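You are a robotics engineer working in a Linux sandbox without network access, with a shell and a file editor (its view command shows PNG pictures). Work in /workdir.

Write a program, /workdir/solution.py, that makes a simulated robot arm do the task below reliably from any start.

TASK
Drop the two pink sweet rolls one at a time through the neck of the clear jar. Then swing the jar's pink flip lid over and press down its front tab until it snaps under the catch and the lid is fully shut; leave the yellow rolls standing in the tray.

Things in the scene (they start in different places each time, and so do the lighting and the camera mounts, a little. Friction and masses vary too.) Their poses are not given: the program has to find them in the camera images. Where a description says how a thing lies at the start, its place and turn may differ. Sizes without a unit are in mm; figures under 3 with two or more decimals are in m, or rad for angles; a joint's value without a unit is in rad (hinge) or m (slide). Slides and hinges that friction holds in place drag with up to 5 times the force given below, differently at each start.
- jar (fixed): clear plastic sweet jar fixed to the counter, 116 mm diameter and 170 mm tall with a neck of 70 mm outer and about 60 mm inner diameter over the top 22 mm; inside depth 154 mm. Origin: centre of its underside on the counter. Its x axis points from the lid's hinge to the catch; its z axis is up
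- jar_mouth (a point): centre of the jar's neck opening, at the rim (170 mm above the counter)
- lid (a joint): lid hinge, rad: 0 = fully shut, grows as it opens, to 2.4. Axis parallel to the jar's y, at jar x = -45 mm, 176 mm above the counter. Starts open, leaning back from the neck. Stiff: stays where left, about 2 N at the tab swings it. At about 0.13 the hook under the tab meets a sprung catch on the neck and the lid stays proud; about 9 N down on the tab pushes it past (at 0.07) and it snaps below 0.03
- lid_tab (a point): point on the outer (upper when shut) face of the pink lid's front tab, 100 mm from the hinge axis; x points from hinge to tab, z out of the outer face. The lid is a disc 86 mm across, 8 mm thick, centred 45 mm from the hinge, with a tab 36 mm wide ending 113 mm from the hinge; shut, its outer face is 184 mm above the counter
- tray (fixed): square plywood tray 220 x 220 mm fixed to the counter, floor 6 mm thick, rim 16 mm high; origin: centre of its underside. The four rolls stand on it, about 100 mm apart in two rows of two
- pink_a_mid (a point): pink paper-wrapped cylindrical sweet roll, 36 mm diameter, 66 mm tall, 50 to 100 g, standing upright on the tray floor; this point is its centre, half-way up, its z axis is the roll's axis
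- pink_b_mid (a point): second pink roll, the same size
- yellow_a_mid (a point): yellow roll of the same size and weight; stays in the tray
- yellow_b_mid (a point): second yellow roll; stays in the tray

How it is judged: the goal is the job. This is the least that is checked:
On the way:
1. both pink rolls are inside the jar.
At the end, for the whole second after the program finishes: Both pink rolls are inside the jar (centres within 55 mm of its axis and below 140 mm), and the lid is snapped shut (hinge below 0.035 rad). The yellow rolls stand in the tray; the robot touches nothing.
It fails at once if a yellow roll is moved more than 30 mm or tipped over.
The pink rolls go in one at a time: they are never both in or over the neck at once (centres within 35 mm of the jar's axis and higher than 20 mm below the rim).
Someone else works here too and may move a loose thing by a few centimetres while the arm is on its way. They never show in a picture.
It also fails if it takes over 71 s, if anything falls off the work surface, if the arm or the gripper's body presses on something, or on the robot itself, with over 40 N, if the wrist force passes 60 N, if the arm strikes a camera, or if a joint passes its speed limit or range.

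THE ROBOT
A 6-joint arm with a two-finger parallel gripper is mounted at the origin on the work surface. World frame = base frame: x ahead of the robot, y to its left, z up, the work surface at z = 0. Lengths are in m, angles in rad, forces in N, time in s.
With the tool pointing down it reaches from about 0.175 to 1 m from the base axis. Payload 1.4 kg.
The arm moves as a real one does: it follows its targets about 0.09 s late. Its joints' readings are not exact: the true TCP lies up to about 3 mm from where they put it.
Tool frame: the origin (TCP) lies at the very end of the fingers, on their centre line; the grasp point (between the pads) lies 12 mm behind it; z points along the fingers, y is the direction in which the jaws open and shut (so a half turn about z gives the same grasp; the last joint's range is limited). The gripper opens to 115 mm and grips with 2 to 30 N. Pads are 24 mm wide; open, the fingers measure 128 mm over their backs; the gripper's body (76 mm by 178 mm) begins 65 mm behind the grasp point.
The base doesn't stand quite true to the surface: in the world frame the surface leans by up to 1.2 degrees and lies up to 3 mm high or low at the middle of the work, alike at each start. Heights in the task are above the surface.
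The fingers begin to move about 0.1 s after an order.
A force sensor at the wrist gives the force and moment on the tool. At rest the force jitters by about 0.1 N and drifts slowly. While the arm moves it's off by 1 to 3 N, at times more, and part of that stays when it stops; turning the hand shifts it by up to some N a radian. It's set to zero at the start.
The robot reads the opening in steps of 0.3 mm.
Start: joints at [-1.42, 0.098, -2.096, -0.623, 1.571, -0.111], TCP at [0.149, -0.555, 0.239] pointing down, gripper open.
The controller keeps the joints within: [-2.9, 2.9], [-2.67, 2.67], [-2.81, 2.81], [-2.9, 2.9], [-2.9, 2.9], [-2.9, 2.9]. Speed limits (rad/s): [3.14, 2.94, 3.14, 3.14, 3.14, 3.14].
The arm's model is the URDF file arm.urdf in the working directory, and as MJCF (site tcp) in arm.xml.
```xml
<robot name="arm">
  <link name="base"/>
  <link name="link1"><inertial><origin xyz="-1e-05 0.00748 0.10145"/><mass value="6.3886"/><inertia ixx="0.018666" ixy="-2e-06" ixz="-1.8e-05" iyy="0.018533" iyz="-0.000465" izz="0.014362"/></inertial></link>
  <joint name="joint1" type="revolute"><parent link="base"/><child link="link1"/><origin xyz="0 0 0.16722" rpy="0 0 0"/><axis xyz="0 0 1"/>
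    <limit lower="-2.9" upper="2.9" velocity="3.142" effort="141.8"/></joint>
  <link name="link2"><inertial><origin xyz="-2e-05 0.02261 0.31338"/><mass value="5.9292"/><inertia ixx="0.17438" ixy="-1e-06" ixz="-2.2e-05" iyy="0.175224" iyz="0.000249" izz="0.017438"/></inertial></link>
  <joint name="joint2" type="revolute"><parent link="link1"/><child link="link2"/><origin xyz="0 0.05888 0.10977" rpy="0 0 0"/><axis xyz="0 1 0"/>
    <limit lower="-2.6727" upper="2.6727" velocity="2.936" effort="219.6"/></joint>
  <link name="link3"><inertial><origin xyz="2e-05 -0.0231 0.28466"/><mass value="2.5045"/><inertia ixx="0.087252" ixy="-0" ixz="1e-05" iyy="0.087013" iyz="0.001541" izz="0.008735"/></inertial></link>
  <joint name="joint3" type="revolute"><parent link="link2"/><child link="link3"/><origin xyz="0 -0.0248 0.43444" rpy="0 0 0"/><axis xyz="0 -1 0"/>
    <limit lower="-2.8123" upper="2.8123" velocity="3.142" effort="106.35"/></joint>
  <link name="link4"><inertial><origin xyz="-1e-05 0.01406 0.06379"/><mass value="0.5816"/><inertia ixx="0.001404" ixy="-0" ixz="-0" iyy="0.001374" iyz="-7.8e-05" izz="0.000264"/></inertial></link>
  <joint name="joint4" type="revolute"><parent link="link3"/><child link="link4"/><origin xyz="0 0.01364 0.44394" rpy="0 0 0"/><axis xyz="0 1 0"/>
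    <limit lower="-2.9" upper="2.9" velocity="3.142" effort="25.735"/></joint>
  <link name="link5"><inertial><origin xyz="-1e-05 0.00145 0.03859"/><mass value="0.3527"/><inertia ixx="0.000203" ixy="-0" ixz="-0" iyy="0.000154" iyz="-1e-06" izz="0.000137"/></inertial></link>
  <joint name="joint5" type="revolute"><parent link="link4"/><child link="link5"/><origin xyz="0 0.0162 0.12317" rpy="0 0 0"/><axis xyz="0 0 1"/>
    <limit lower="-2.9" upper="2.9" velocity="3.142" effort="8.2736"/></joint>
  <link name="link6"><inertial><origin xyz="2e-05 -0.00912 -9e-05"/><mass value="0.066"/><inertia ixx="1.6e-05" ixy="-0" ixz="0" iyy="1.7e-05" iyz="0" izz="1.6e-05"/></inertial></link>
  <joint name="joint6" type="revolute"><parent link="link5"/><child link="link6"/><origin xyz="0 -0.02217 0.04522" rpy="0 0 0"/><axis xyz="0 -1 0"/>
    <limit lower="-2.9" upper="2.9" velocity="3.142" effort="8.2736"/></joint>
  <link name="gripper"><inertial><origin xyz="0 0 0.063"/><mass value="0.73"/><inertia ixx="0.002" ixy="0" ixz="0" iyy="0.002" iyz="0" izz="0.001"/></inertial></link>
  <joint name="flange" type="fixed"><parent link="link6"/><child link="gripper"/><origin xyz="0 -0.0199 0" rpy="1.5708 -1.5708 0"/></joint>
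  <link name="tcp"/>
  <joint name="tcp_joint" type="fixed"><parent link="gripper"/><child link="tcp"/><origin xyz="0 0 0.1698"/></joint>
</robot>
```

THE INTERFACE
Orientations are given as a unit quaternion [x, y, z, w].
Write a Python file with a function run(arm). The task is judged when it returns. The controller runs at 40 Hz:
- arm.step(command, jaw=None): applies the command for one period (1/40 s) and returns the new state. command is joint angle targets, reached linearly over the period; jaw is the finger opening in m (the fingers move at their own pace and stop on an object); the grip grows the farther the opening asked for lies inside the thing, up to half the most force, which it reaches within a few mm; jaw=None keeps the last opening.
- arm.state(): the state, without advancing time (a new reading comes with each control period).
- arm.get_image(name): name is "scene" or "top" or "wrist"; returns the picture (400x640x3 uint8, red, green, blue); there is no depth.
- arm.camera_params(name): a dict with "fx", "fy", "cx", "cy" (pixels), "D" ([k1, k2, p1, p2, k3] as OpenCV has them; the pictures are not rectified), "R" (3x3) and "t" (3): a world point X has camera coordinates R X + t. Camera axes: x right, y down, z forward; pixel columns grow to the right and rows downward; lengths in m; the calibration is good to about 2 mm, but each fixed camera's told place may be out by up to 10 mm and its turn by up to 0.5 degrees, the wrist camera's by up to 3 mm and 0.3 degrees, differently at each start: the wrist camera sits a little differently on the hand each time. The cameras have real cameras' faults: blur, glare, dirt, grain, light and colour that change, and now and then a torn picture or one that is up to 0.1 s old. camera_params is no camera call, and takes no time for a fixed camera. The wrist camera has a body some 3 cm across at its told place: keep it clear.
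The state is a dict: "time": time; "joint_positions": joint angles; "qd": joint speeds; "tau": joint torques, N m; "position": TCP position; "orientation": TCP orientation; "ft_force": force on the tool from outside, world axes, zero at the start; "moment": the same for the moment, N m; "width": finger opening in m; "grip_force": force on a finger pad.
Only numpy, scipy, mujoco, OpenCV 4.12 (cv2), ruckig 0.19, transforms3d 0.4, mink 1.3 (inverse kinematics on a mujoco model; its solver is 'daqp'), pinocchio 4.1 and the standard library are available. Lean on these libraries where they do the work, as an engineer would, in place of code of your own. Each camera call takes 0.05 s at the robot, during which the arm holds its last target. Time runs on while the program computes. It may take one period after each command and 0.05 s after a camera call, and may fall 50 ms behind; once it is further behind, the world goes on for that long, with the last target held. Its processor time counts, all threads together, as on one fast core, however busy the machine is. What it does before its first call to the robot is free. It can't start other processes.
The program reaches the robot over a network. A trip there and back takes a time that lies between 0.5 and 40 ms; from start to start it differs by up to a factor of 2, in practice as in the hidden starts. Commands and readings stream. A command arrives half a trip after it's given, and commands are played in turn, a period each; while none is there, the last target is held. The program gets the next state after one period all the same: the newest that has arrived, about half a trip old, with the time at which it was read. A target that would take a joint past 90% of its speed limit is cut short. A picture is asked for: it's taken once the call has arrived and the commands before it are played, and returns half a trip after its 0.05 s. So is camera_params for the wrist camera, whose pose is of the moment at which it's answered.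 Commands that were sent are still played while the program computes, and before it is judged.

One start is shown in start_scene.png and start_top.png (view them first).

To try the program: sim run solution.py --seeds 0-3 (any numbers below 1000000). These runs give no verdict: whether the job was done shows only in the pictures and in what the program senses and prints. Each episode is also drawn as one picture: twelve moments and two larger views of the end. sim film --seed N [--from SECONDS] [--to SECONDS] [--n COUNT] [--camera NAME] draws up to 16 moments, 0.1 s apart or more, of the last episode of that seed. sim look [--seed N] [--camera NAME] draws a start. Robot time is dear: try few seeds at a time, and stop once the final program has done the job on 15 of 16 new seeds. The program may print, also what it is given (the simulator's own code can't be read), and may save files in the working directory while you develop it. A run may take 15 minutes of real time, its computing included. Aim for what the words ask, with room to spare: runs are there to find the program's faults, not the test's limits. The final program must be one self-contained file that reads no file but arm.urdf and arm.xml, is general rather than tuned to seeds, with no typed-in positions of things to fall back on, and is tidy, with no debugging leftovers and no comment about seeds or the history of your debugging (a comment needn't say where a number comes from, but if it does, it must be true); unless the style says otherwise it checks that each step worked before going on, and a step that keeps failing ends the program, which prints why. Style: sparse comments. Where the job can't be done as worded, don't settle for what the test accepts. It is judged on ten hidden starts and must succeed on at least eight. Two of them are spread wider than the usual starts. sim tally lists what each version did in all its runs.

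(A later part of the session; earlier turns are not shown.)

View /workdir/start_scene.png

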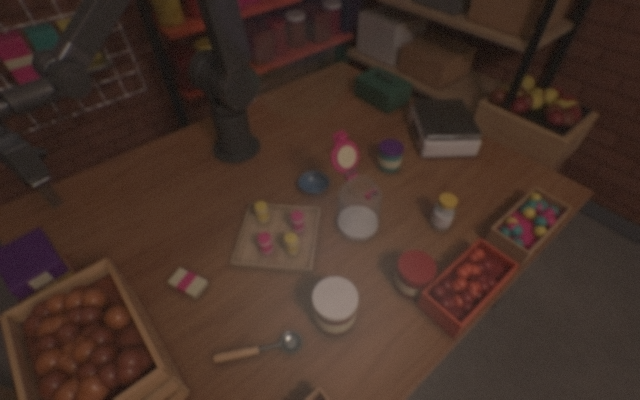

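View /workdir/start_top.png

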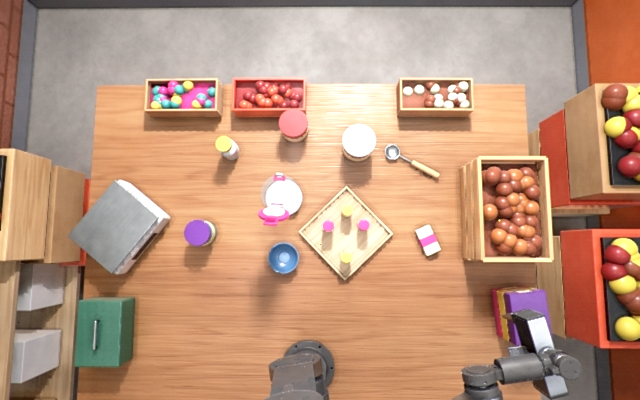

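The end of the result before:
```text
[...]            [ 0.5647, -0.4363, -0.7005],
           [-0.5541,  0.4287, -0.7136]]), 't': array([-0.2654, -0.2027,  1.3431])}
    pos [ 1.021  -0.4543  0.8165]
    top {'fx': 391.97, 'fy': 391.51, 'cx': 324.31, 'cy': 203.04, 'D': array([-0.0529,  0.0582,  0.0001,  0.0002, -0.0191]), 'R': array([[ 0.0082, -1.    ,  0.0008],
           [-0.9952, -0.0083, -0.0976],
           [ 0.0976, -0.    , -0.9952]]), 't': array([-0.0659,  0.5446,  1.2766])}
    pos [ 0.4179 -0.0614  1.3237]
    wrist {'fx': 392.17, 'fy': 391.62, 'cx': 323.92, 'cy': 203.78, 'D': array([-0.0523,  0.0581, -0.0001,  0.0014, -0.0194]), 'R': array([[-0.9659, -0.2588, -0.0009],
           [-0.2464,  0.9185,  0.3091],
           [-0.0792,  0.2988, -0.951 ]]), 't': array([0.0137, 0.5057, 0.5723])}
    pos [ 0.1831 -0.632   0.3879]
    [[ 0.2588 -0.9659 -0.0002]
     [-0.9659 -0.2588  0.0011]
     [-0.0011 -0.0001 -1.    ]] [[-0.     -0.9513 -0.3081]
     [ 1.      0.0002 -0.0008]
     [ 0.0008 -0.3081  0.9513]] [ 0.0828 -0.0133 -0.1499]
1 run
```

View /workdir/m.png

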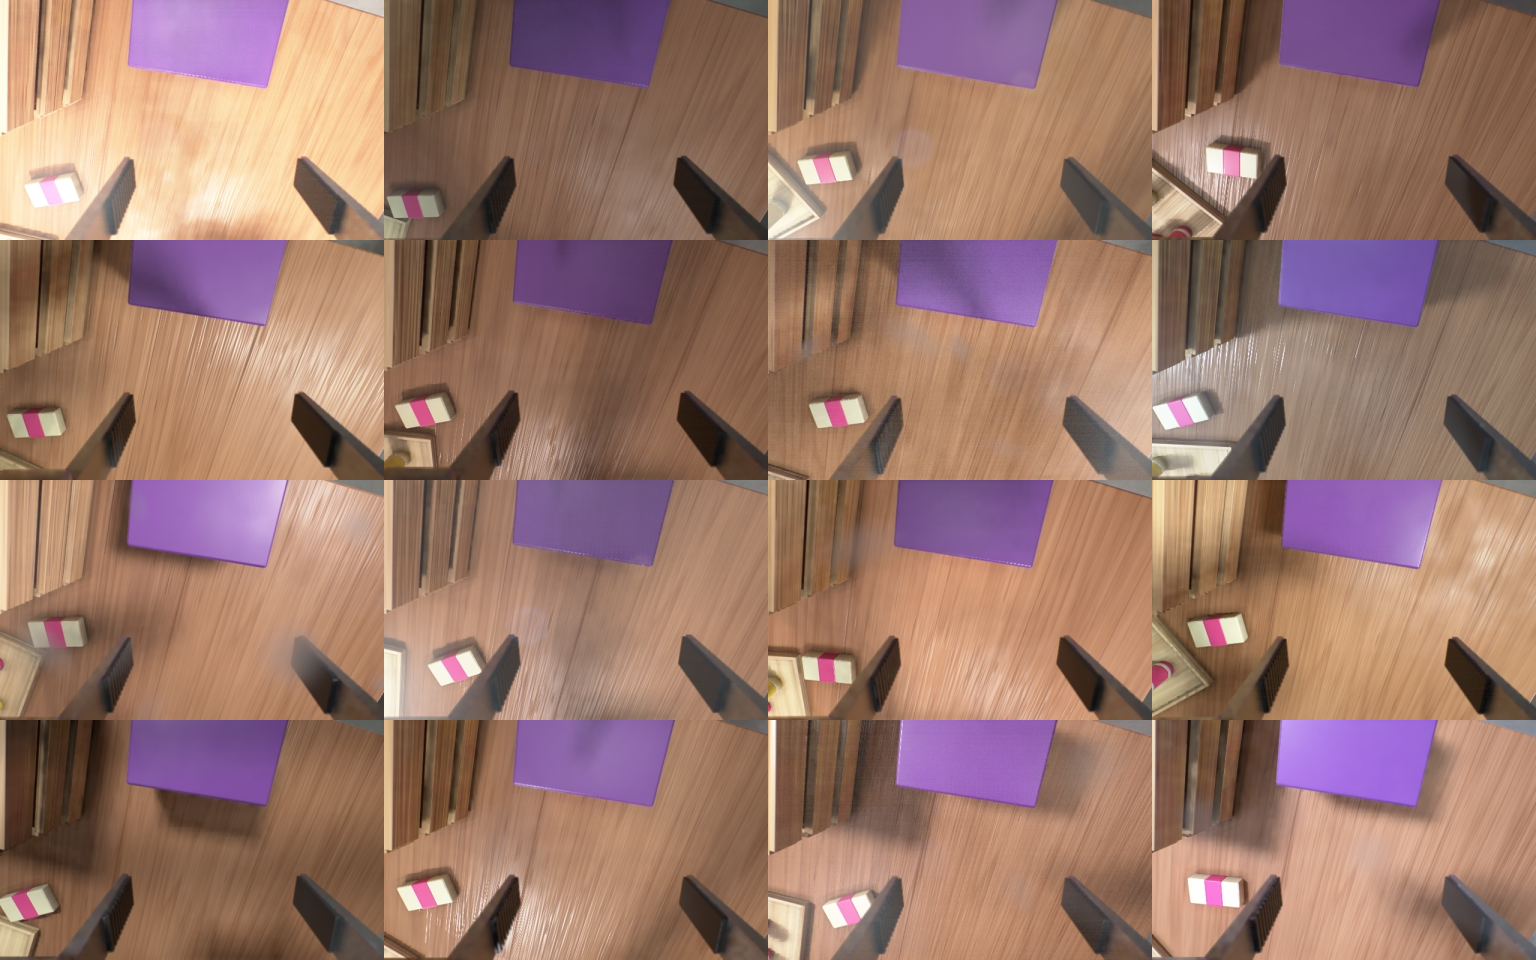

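```bash
cd /workdir; mkdir -p data; cat > base.py <<'E'
import numpy as np, mujoco, cv2, pickle, time
from scipy.spatial.transform import Rotation, Slerp
DT=1/40
def tool_rotation(yaw, lean=0.0):
    return (Rotation.from_euler("ZY",[yaw,lean])*Rotation.from_euler("X",np.pi)).as_matrix()
class Robot:
    def __init__(s,arm):
        s.m=mujoco.MjModel.from_xml_path("arm.xml"); s.d=mujoco.MjData(s.m); s.arm=arm
        s.state=arm.state(); s.q=np.array(s.state["joint_positions"])
    def fk(s,q):
        s.d.qpos[:]=q; mujoco.mj_kinematics(s.m,s.d); mujoco.mj_comPos(s.m,s.d)
        return s.d.site_xpos[0].copy(), s.d.site_xmat[0].reshape(3,3).copy()
    def ik(s,p,R,q):
        q=q.copy(); J=np.zeros((6,6))
        for _ in range(60):
            p0,R0=s.fk(q); e=np.r_[p-p0,Rotation.from_matrix(R@R0.T).as_rotvec()]
            if e@e<1e-10: return q
            mujoco.mj_jacSite(s.m,s.d,J[:3],J[3:],0)
            dq=np.linalg.solve(J.T@J+1e-5*np.eye(6),J.T@e); q+=dq*min(1,.4/np.abs(dq).max())
        raise RuntimeError("ik")
    def move(s,p,R,T):
        p0,R0=s.fk(s.q); rv=Rotation.from_matrix(R@R0.T).as_rotvec(); n=int(T/DT)
        for i in range(1,n+1):
            u=i/n; u=u**3*(10-15*u+6*u*u)
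            s.q=s.ik(p0+u*(p-p0),Rotation.from_rotvec(u*rv).as_matrix()@R0,s.q); s.state=s.arm.step(s.q)
    def hold(s,T,jaw=None):
        for _ in range(int(T/DT)): s.state=s.arm.step(s.q,jaw)
    def shot(s,n="wrist"):
        im=s.arm.get_image(n); return dict(im=im,cam=s.arm.camera_params(n),st=s.arm.state(),name=n)
E
cat base.py > collect.py; cat >> collect.py <<'E'
def run(arm):
    r=Robot(arm); out=[r.shot("top"),r.shot("scene"),r.shot()]
    p,R=r.fk(r.q); r.move(p+[0.05,0.03,.17],R,.9)
    for p,yaw,lean,T in [((.66,-.02,.45),0,-.15,2),((.62,-.17,.28),0,-.1,1.2),((.66,-.02,.38),0,0,.9),((.66,.14,.36),0,0,.9),((.66,.14,.33),0,.35,.9),((.52,.14,.36),0,-.3,1.)]:
        r.move(np.array(p),tool_rotation(yaw,lean),T); r.hold(.3); out.append(r.shot())
    r.hold(1,0.0); out.append(r.shot()); out.append(r.shot("scene"))
    import glob
    pickle.dump(out,open(f"data/c{time.time_ns()}.pkl","wb"))
E
for s in 0 3 9; do sim run collect.py --seeds $s; mv data/c1*.pkl data/s$s.pkl; done
cat > show.py <<'E'
import pickle,cv2,numpy as np,sys
o=pickle.load(open(sys.argv[1],'rb')); im=[x['im'][...,::-1] for x in o[3:9]]
cv2.imwrite(sys.argv[2],np.vstack([np.hstack(im[i:i+2]) for i in (0,2,4)]))
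E
for s in 0 3 9; do python show.py data/s$s.pkl m$s.png; done
```

View /workdir/m0.png

View /workdir/m3.png

View /workdir/m9.png

```text
seed 0: ran (12.62 s)
  peaks (forces smoothed over 0.04 s; joint_speed as a share of its limit): {'wrist_N': 1.18, 'joint_speed': 0.5}
seed 0 drawn, picture: /workdir/pics/film_2_0.png
1 run
seed 3: ran (12.86 s)
  peaks (forces smoothed over 0.04 s; joint_speed as a share of its limit): {'wrist_N': 1.18, 'joint_speed': 0.5}
seed 3 drawn, picture: /workdir/pics/film_3_3.png
1 run
seed 9: ran (12.87 s)
  peaks (forces smoothed over 0.04 s; joint_speed as a share of its limit): {'wrist_N': 1.18, 'joint_speed': 0.5}
seed 9 drawn, picture: /workdir/pics/film_4_9.png
1 run
```

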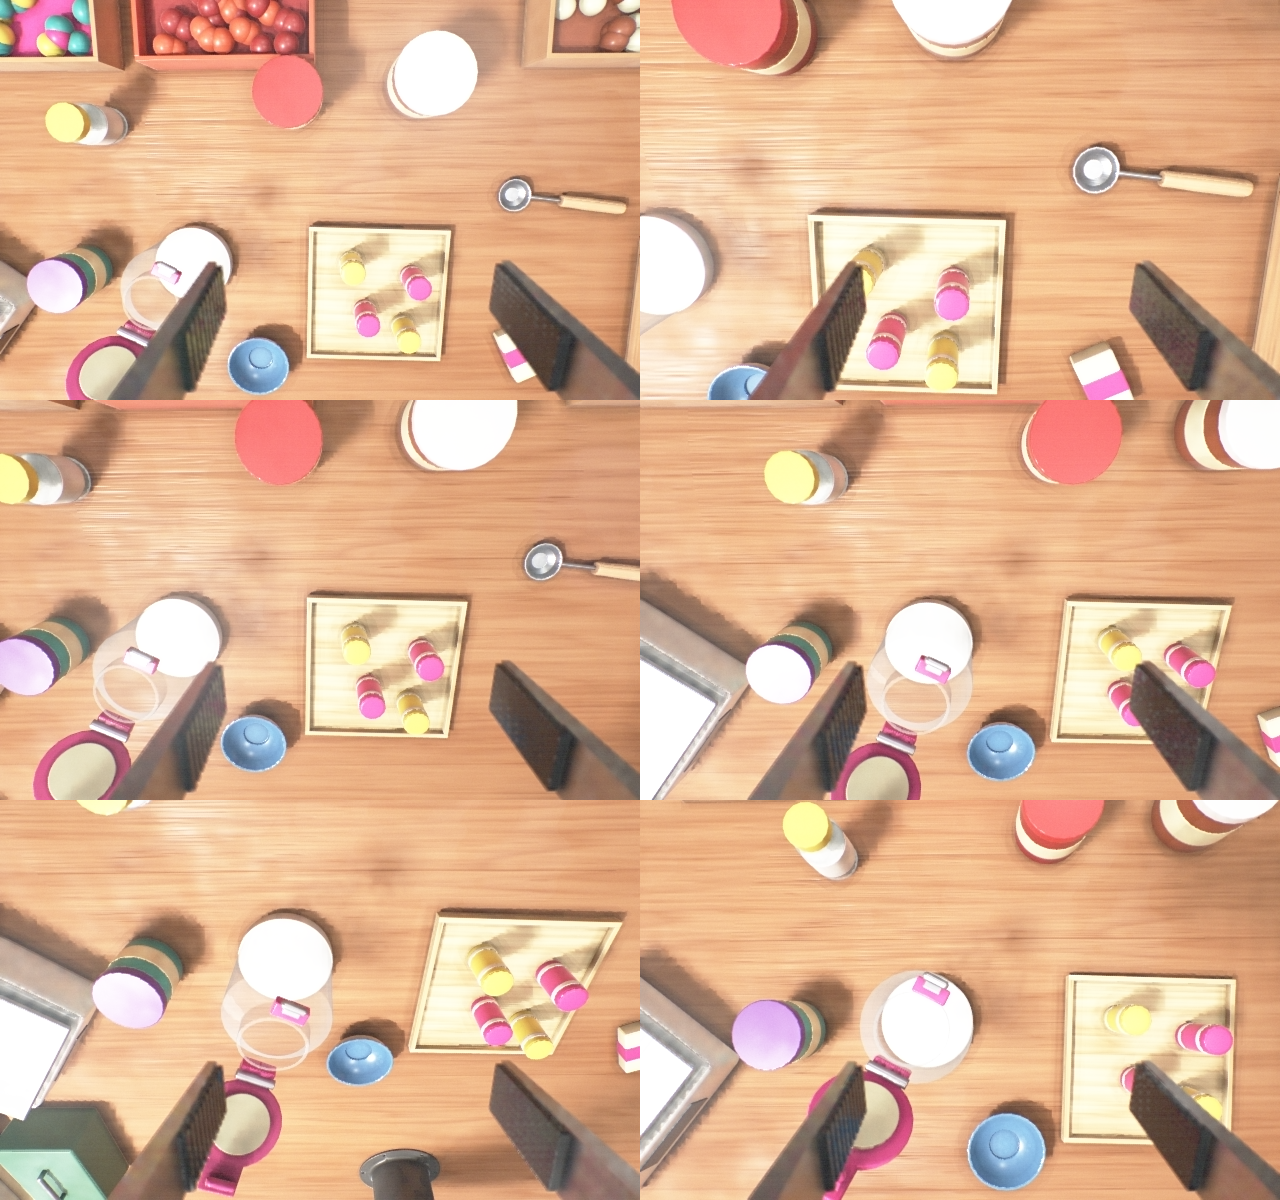

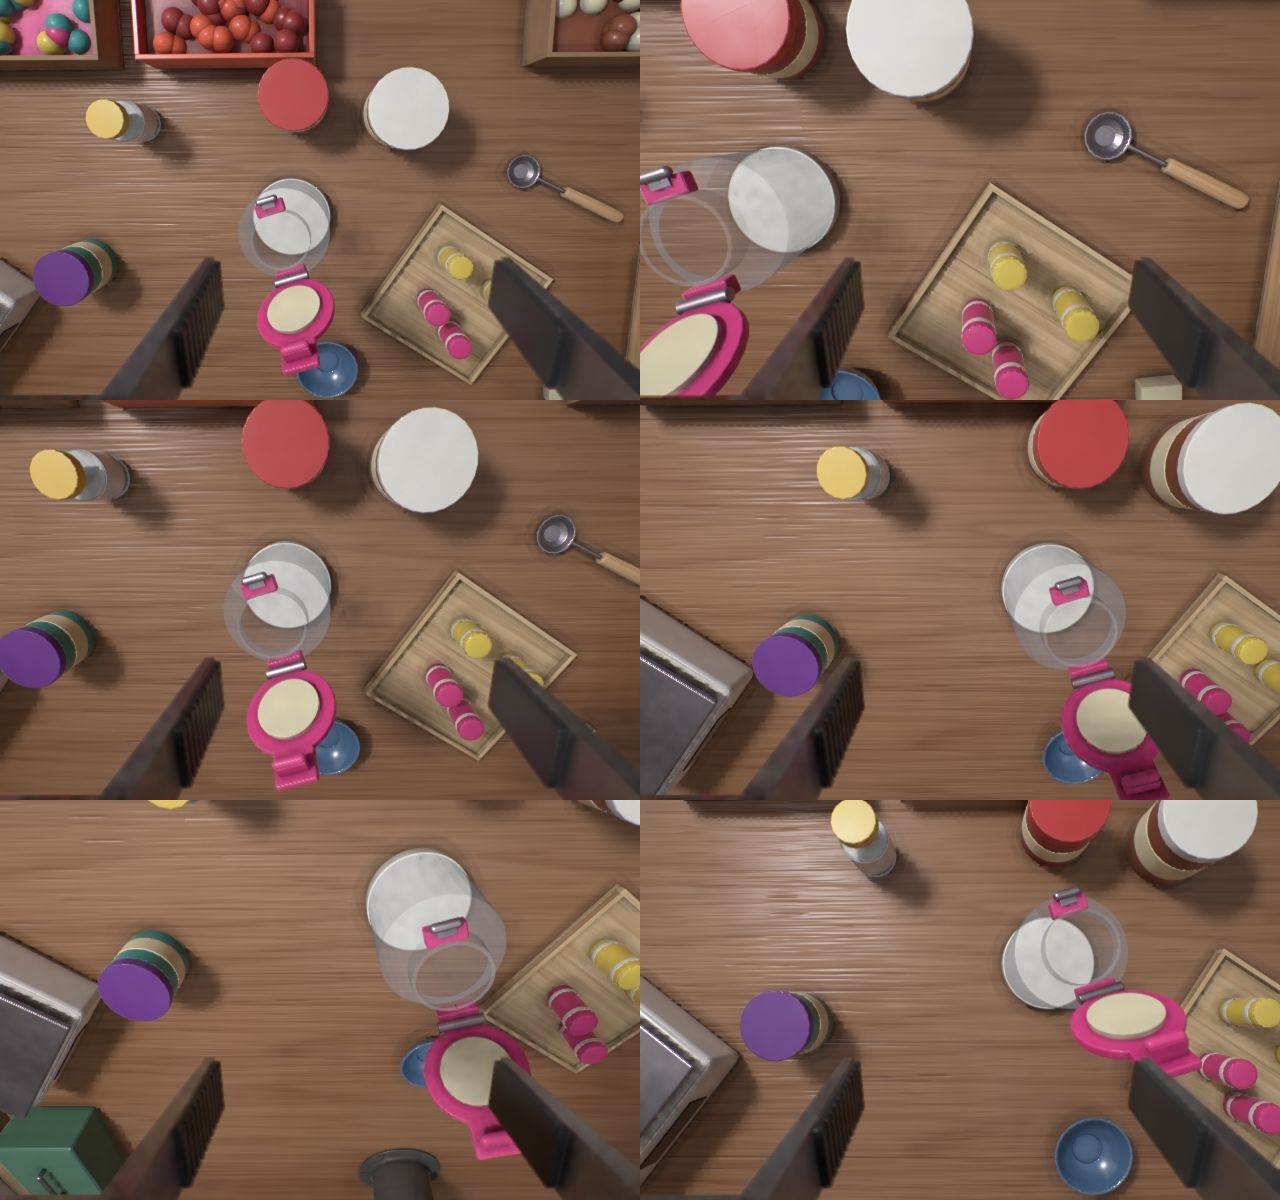

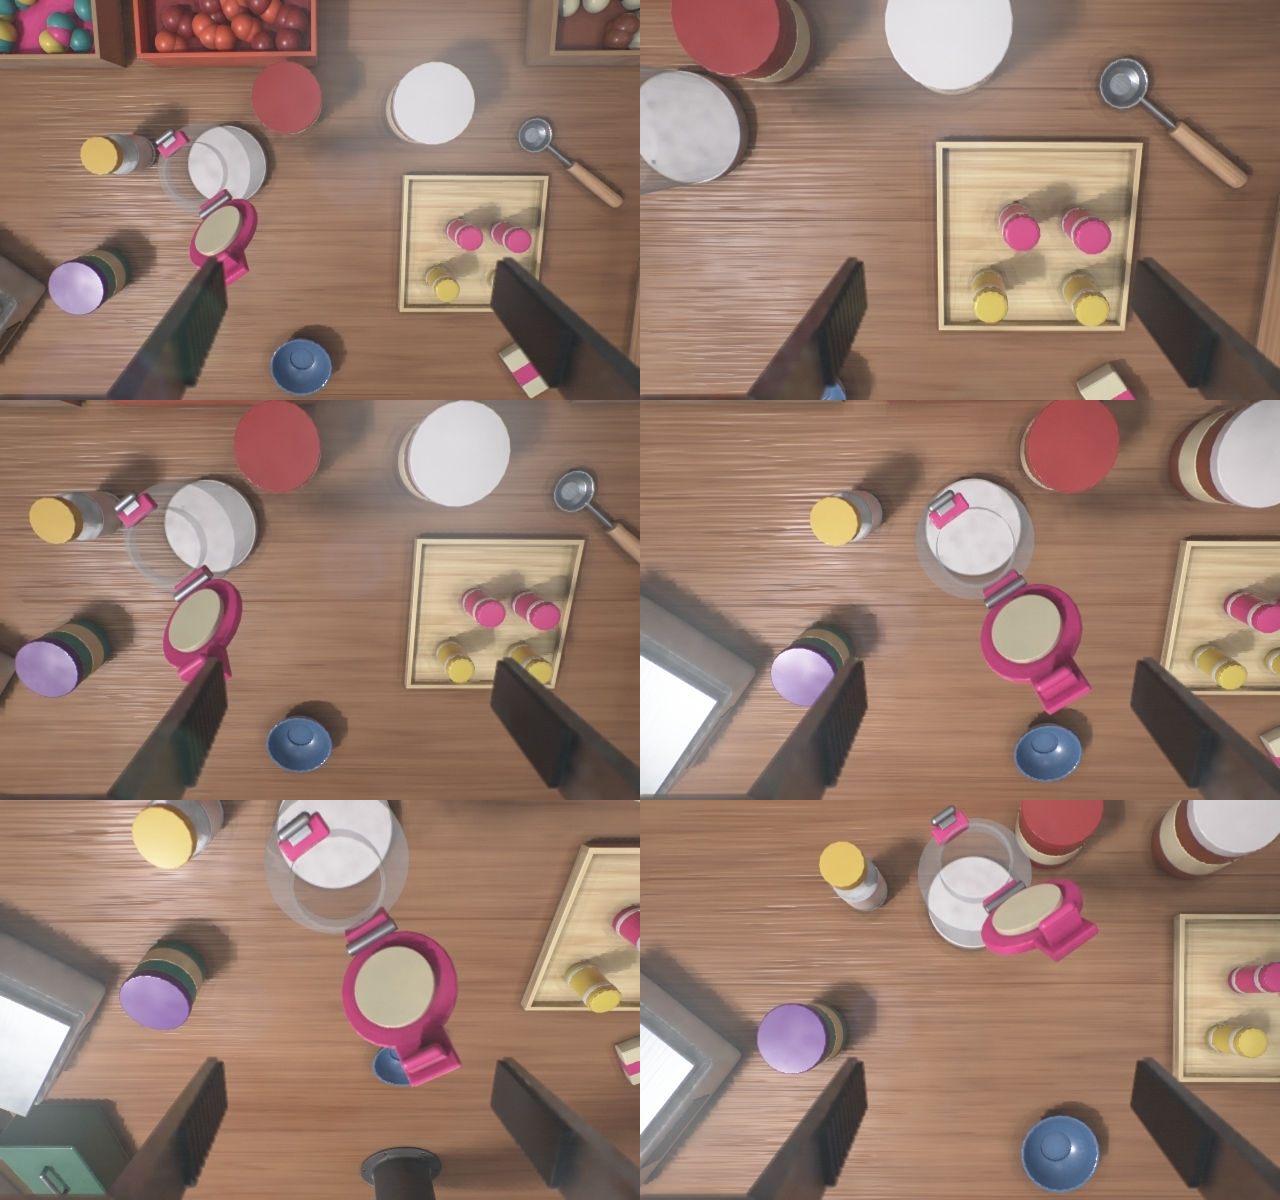

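```bash
cd /workdir; python -c "
import pickle,cv2,numpy as np
L=lambda s:pickle.load(open(f'data/s{s}.pkl','rb'))
a,b,c=L(9),L(3),L(0)
f=lambda o,x,y,w,h:cv2.resize(o['im'][y:y+h,x:x+w,::-1],None,fx=3,fy=3,interpolation=cv2.INTER_CUBIC)
cv2.imwrite('m.png',np.hstack([f(a[7],260,0,220,300),f(b[8],370,20,220,300),f(b[5],210,100,150,300)]))
cv2.imwrite('m2.png',np.hstack([a[9]['im'],a[10]['im']])[...,::-1])
"
```

View /workdir/m.png

View /workdir/m2.png

View /workdir/pics/film_4_9.png

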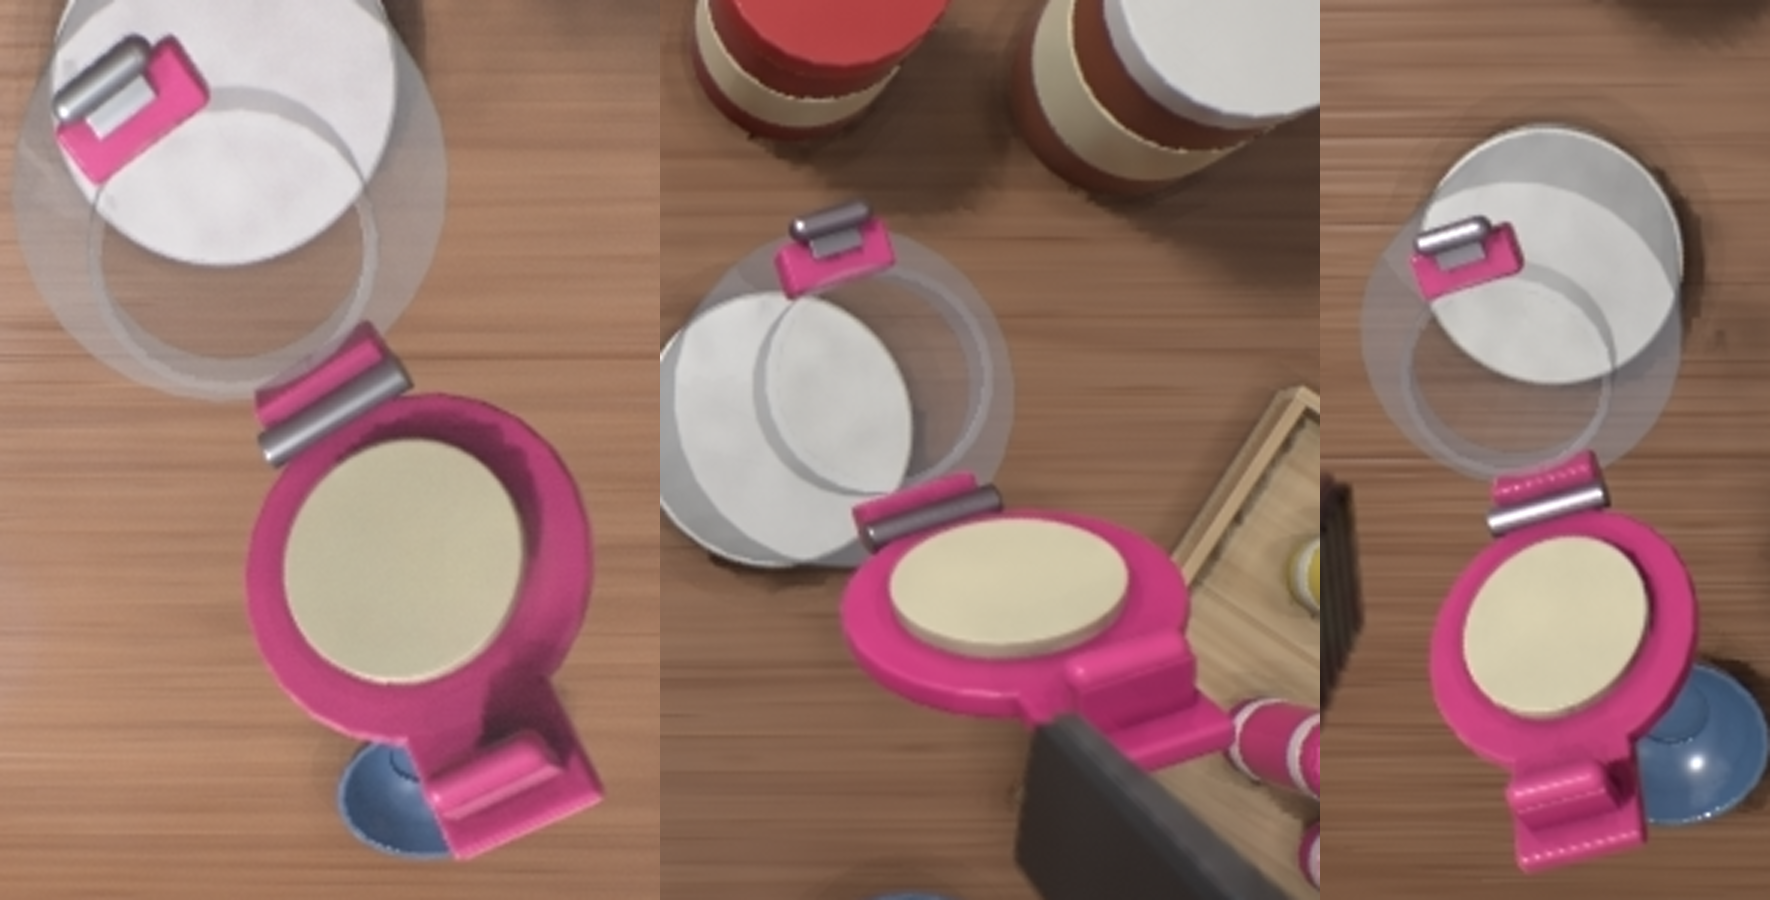

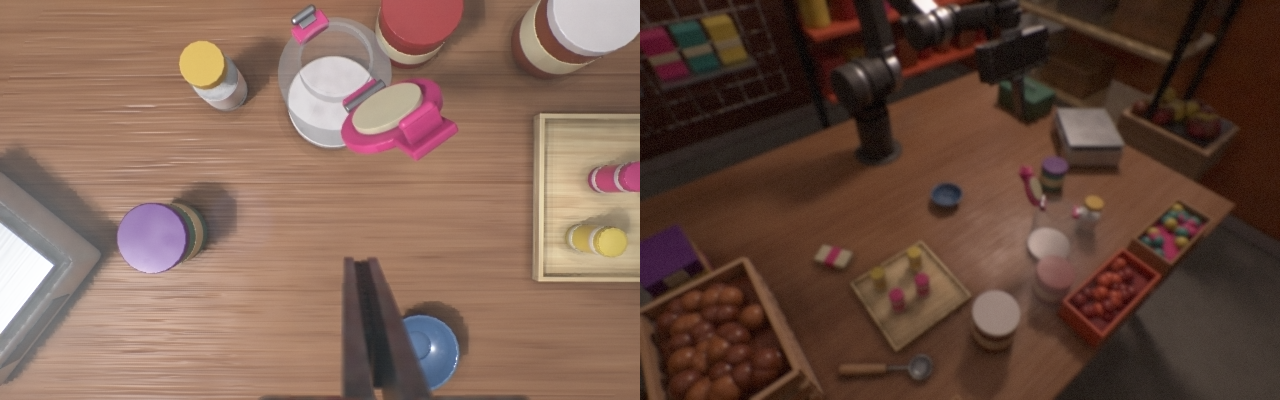

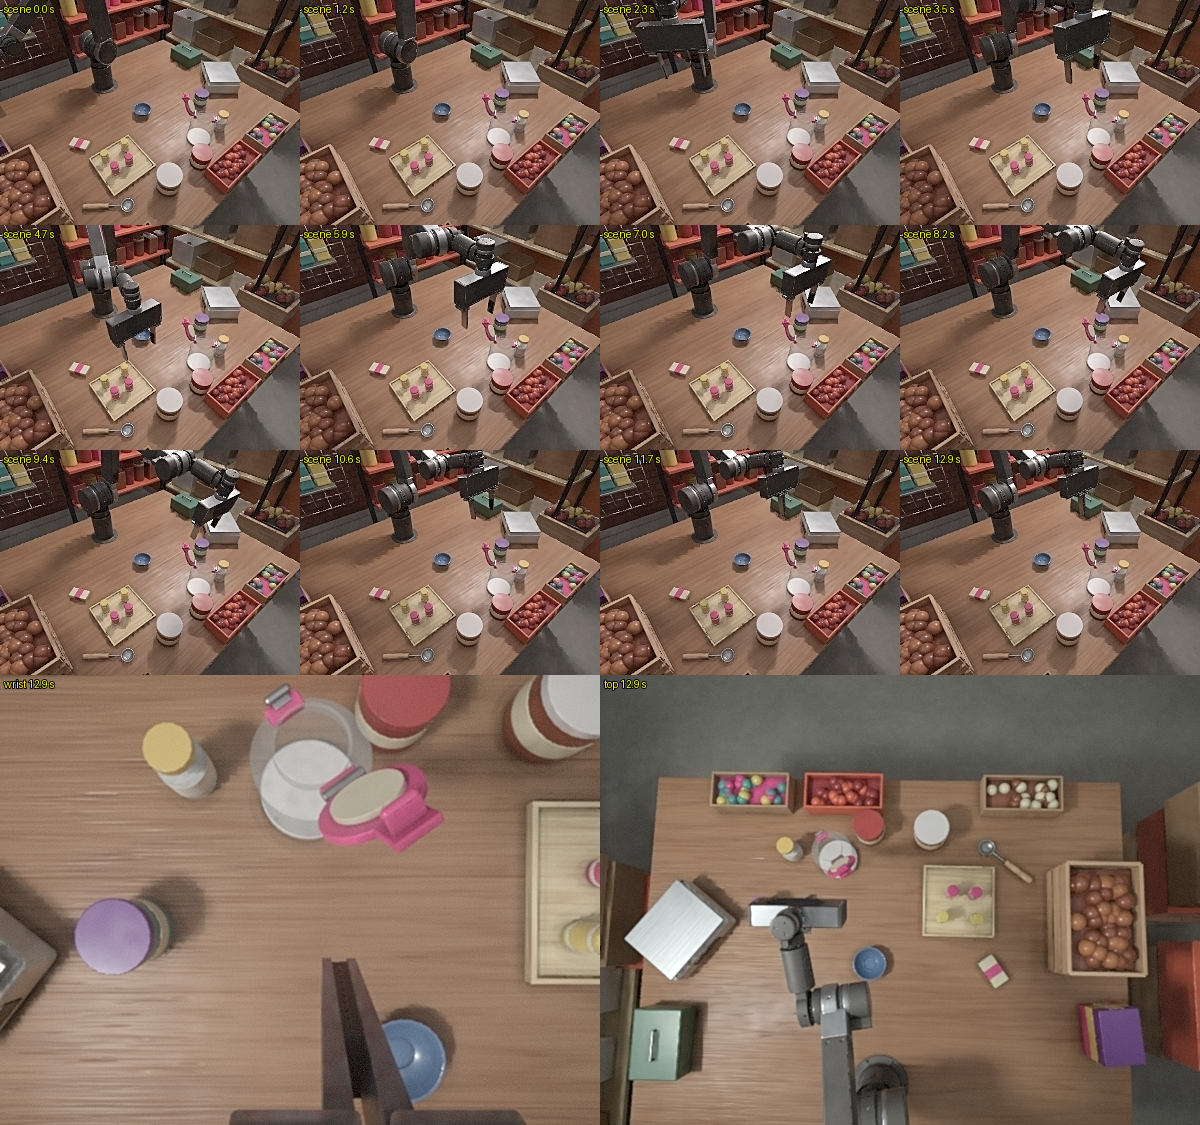

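```bash
cd /workdir; cat > fitshape.py <<'E'
import pickle,cv2,numpy as np,itertools
from scipy.optimize import least_squares
from scipy.spatial.transform import Rotation
np.set_printoptions(precision=4,suppress=True,linewidth=160)
def box(x,y,z): return np.array(list(itertools.product(x,y,z)),float)
def cyl(r,z0,z1,cx=0,n=32):
    a=np.linspace(0,2*np.pi,n,endpoint=False); return np.array([[cx+r*np.cos(t),r*np.sin(t),z] for z in (z0,z1) for t in a])
class View:
    def __init__(s,o):
        c=o['cam']; s.K=np.array([[c['fx'],0,c['cx']],[0,c['fy'],c['cy']],[0,0,1]]); s.R=c['R']; s.t=c['t']
        s.im=cv2.undistort(o['im'],s.K,c['D']); r,g,b=cv2.split(cv2.GaussianBlur(s.im.astype(np.float32),(0,0),.7))
        p=(np.minimum(r,b)-g)/(r+15); s.p=p
        s.pink=np.clip((p-.06)/.14,0,1)*np.clip((1.15-b/(r+1))/.12,0,1)
        st=o['st']; Rt=Rotation.from_quat(st['orientation']).as_matrix(); m=np.ones((400,640),np.uint8); w=st['width']/2
        for sg in (1,-1):
            P=np.vstack([box((-.014,.014),sg*np.array([w-.002,w+.009]),[.002]),box((-.018,.018),sg*np.array([w-.002,w+.018]),[-.08])])
            cv2.fillConvexPoly(m,cv2.convexHull(s.proj(P@Rt.T+st['position']).astype(np.int32)),0)
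        m[392:]=0
        s.ok=m.astype(np.float32)
    def proj(s,P):
        c=(P@s.R.T+s.t)@s.K.T; return c[...,:2]/c[...,2:]
    def ray(s,uv,z):
        o=-s.R.T@s.t; d=s.R.T@np.linalg.solve(s.K,[*uv,1]); return o+d*(z-o[2])/d[2]
S0=dict(lr=29,lw=-5,tw0=0,hu0=97,hu1=104,hy=14,hw=-22,cx0=35,cx1=52,cy=16,cz0=148,cz1=156,sx0=45,sx1=55,sy=9,sz1=170,bx0=-50,bx1=-36,by=18,bz0=150,bz1=170,pr=4,py=19)
def parts(p,S):
    x,y,z,yaw,th=p; g=type('g',(),S)
    Rj=Rotation.from_euler('z',yaw).as_matrix(); Rl=Rotation.from_euler('y',-th).as_matrix()
    J=lambda P:P/1000@Rj.T+[x,y,z]; L=lambda P:J(P@Rl.T+[-45,0,176])
    return [(J(box((g.cx0,g.cx1),(-g.cy,g.cy),(g.cz0,g.cz1))),1),(J(box((g.sx0,g.sx1),(-g.sy,g.sy),(g.cz1,g.sz1))),0),
      (J(box((g.bx0,g.bx1),(-g.by,g.by),(g.bz0,g.bz1))),1),(L(cyl(43,0,8,45)),1),(L(box((80,113),(-18,18),(g.tw0,8))),1),
      (L(cyl(g.pr,-g.py,g.py,n=10)[:,[0,2,1]]),0),(L(cyl(g.lr,g.lw,0,45)),0),(L(box((g.hu0,g.hu1),(-g.hy,g.hy),(g.hw,0))),1)]
def render(v,ps,roi,k=4):
    x0,y0,x1,y1=roi; m=np.zeros(((y1-y0)*k,(x1-x0)*k),np.uint8)
    for P,c in ps: cv2.fillConvexPoly(m,cv2.convexHull(np.round(((v.proj(P)-[x0,y0]+.5)*k-.5)*16).astype(np.int32)),255*c,cv2.LINE_8,4)
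    return cv2.resize(m,(x1-x0,y1-y0),interpolation=cv2.INTER_AREA).astype(np.float32)/255
def getroi(v,ps,m=20):
    u=v.proj(np.vstack([P for P,_ in ps])); a=np.clip(u.min(0)-m,0,[630,390]).astype(int); b=np.clip(u.max(0)+m,10,[640,400]).astype(int); return a[0],a[1],b[0],b[1]
def res(v,ps,roi,sg):
    x0,y0,x1,y1=roi; d=(render(v,ps,roi)-v.pink[y0:y1,x0:x1])*v.ok[y0:y1,x0:x1]
    st=max(1,int(sg)); return cv2.GaussianBlur(d,(0,0),sg)[::st,::st].ravel()
def gn(f,p,h,n,prior=0):
    p=np.array(p,float);p0=p.copy()
    for _ in range(n):
        r=f(p); J=np.array([(f(p+e)-f(p-e))/2 for e in np.diag(h)]).T.astype(float); w=1/(1+(r/.4)**2)
        p=p-h*np.linalg.solve(J.T@(J*w[:,None])+(1e-2+prior)*np.eye(len(p)),J.T@(r*w)+prior*(p-p0)/h)
    return p
H=np.array([.001,.001,.002,.02,.02])
if __name__=="__main__":
    D={s:[View(o) for o in pickle.load(open(f'data/s{s}.pkl','rb'))[3:10]] for s in (0,3,9)}
    init={0:(3,(290,268),(257,340)),3:(3,(430,190),(452,276)),9:(3,(307,110),(366,190))}
    P={}
    for s,(i,a,b) in init.items():
        v=D[s][i]; A=v.ray(a,.16);B=v.ray(b,.176); c=(A+B)/2; p=[c[0],c[1],0,np.arctan2(*(A-B)[1::-1]),2.]
        for sg in (8,4,2):
            rois=[getroi(v,parts(p,S0)) for v in D[s]]
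            p=gn(lambda p:np.concatenate([res(v,parts(p,S0),r,sg) for v,r in zip(D[s],rois)]),p,H,5)
        P[s]=p; print(s,p)
    S=dict(S0); ks=list(S)
    for it in range(3):
        rois={s:[getroi(v,parts(P[s],S),8) for v in D[s]] for s in D}
        def f(z):
            Sx=dict(zip(ks,z[15:])); o=[]
            for i,s in enumerate(D):
                ps=parts(z[5*i:5*i+5],Sx); o+=[res(v,ps,r,2) for v,r in zip(D[s],rois[s])]
            return np.concatenate(o)
        z=gn(f,np.r_[np.concatenate(list(P.values())),list(S.values())],np.r_[H,H,H,np.ones(len(S))],3,.3)
        P={s:z[5*i:5*i+5] for i,s in enumerate(D)}; S=dict(zip(ks,z[15:])); print(P,{k:round(float(x),1) for k,x in S.items()})
    rows=[]
    for s in D:
        row=[]
        for v in D[s][:6]:
            ps=parts(P[s],S); m=render(v,ps,(0,0,640,400)); x0,y0,x1,y1=getroi(v,ps)
            im=(np.dstack([m,v.pink,v.pink])*(.5+.5*v.ok[...,None])*255).astype(np.uint8)[y0:y1,x0:x1]; k=min(300/im.shape[1],380/im.shape[0]); im=cv2.resize(im,None,fx=k,fy=k); t=np.zeros((382,302,3),np.uint8); t[:im.shape[0],:im.shape[1]]=im; row.append(t)
        rows.append(np.hstack(row))
    cv2.imwrite('m.png',np.vstack(rows))
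    for s in D:
        for v in D[s][:6]:
            r=getroi(v,parts(P[s],S)); print(s,gn(lambda p:res(v,parts(p,S),r,2),P[s],H,5)-P[s])
E
time python fitshape.py
```

View /workdir/m.png

```text
0 [ 0.5245  0.2044 -0.0002 -0.4732  2.2242]
3 [0.6027 0.0444 0.0019 0.2959 2.0262]
9 [ 0.6815  0.1436 -0.      0.6248  2.1371]
{0: array([ 0.5256,  0.2036, -0.    , -0.4765,  2.2475]), 3: array([0.603 , 0.0446, 0.0019, 0.2988, 2.0215]), 9: array([ 0.6819,  0.1434, -0.    ,  0.6222,  2.1337])} {'lr': 30.4, 'lw': -5.7, 'tw0': 4.6, 'hu0': 99.0, 'hu1': 103.9, 'hy': 11.8, 'hw': -18.7, 'cx0': 34.3, 'cx1': 48.5, 'cy': 15.7, 'cz0': 155.1, 'cz1': 162.5, 'sx0': 43.4, 'sx1': 55.7, 'sy': 9.4, 'sz1': 170.9, 'bx0': -48.5, 'bx1': -36.9, 'by': 15.6, 'bz0': 158.5, 'bz1': 172.9, 'pr': 3.8, 'py': 20.6}
{0: array([ 0.5261,  0.2032,  0.0006, -0.4773,  2.2589]), 3: array([0.603 , 0.0448, 0.0018, 0.3027, 2.0221]), 9: array([ 0.6819,  0.1432, -0.0002,  0.621 ,  2.1305])} {'lr': 30.4, 'lw': -5.8, 'tw0': 5.3, 'hu0': 100.4, 'hu1': 103.8, 'hy': 12.1, 'hw': -16.5, 'cx0': 34.0, 'cx1': 47.6, 'cy': 16.1, 'cz0': 160.0, 'cz1': 165.3, 'sx0': 42.6, 'sx1': 55.7, 'sy': 8.4, 'sz1': 171.0, 'bx0': -48.3, 'bx1': -36.1, 'by': 15.7, 'bz0': 164.1, 'bz1': 174.2, 'pr': 3.8, 'py': 21.4}
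{0: array([ 0.5262,  0.2032,  0.0008, -0.4769,  2.262 ]), 3: array([0.6029, 0.0448, 0.0015, 0.3025, 2.0216]), 9: array([ 0.6818,  0.1431, -0.0004,  0.6206,  2.129 ])} {'lr': 30.4, 'lw': -5.8, 'tw0': 5.4, 'hu0': 100.6, 'hu1': 103.8, 'hy': 12.3, 'hw': -16.2, 'cx0': 34.0, 'cx1': 47.6, 'cy': 16.3, 'cz0': 161.9, 'cz1': 165.6, 'sx0': 42.4, 'sx1': 55.7, 'sy': 7.8, 'sz1': 171.0, 'bx0': -48.3, 'bx1': -35.6, 'by': 15.8, 'bz0': 166.3, 'bz1': 174.6, 'pr': 3.9, 'py': 21.2}
0 [-0.0059  0.0006 -0.008   0.0151 -0.0121]
0 [0. 0. 0. 0. 0.]
0 [-0.0041  0.0001 -0.0015  0.066  -0.3777]
0 [ 0.0035 -0.0006  0.0072 -0.0024 -0.2046]
0 [ 0.0019  0.0002  0.0042 -0.0046  0.0891]
0 [ 0.0004  0.0004 -0.0022 -0.0078  0.0182]
3 [-0.0029  0.001  -0.008  -0.0072  0.0566]
3 [-0.0024  0.0038 -0.0035 -0.0285  0.0124]
3 [-0.0027  0.0007 -0.0045 -0.0054  0.0387]
3 [-0.0004 -0.0014 -0.0026  0.003   0.0644]
3 [-0.0005 -0.0006 -0.0012  0.0022  0.0393]
3 [ 0.0014 -0.0009 -0.0046  0.0076  0.0325]
9 [-0.0008  0.0012 -0.0036 -0.0139  0.0149]
9 [0. 0. 0. 0. 0.]
9 [-0.0019  0.003  -0.0062 -0.0092  0.0337]
9 [-0.0007 -0.0005 -0.0053 -0.0059  0.0651]
9 [-0.0007  0.     -0.0012 -0.0049  0.026 ]
9 [ 0.0021  0.0002 -0.0045  0.0072  0.0218]

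real	0m12.432s
user	0m15.579s
sys	0m0.507s
```

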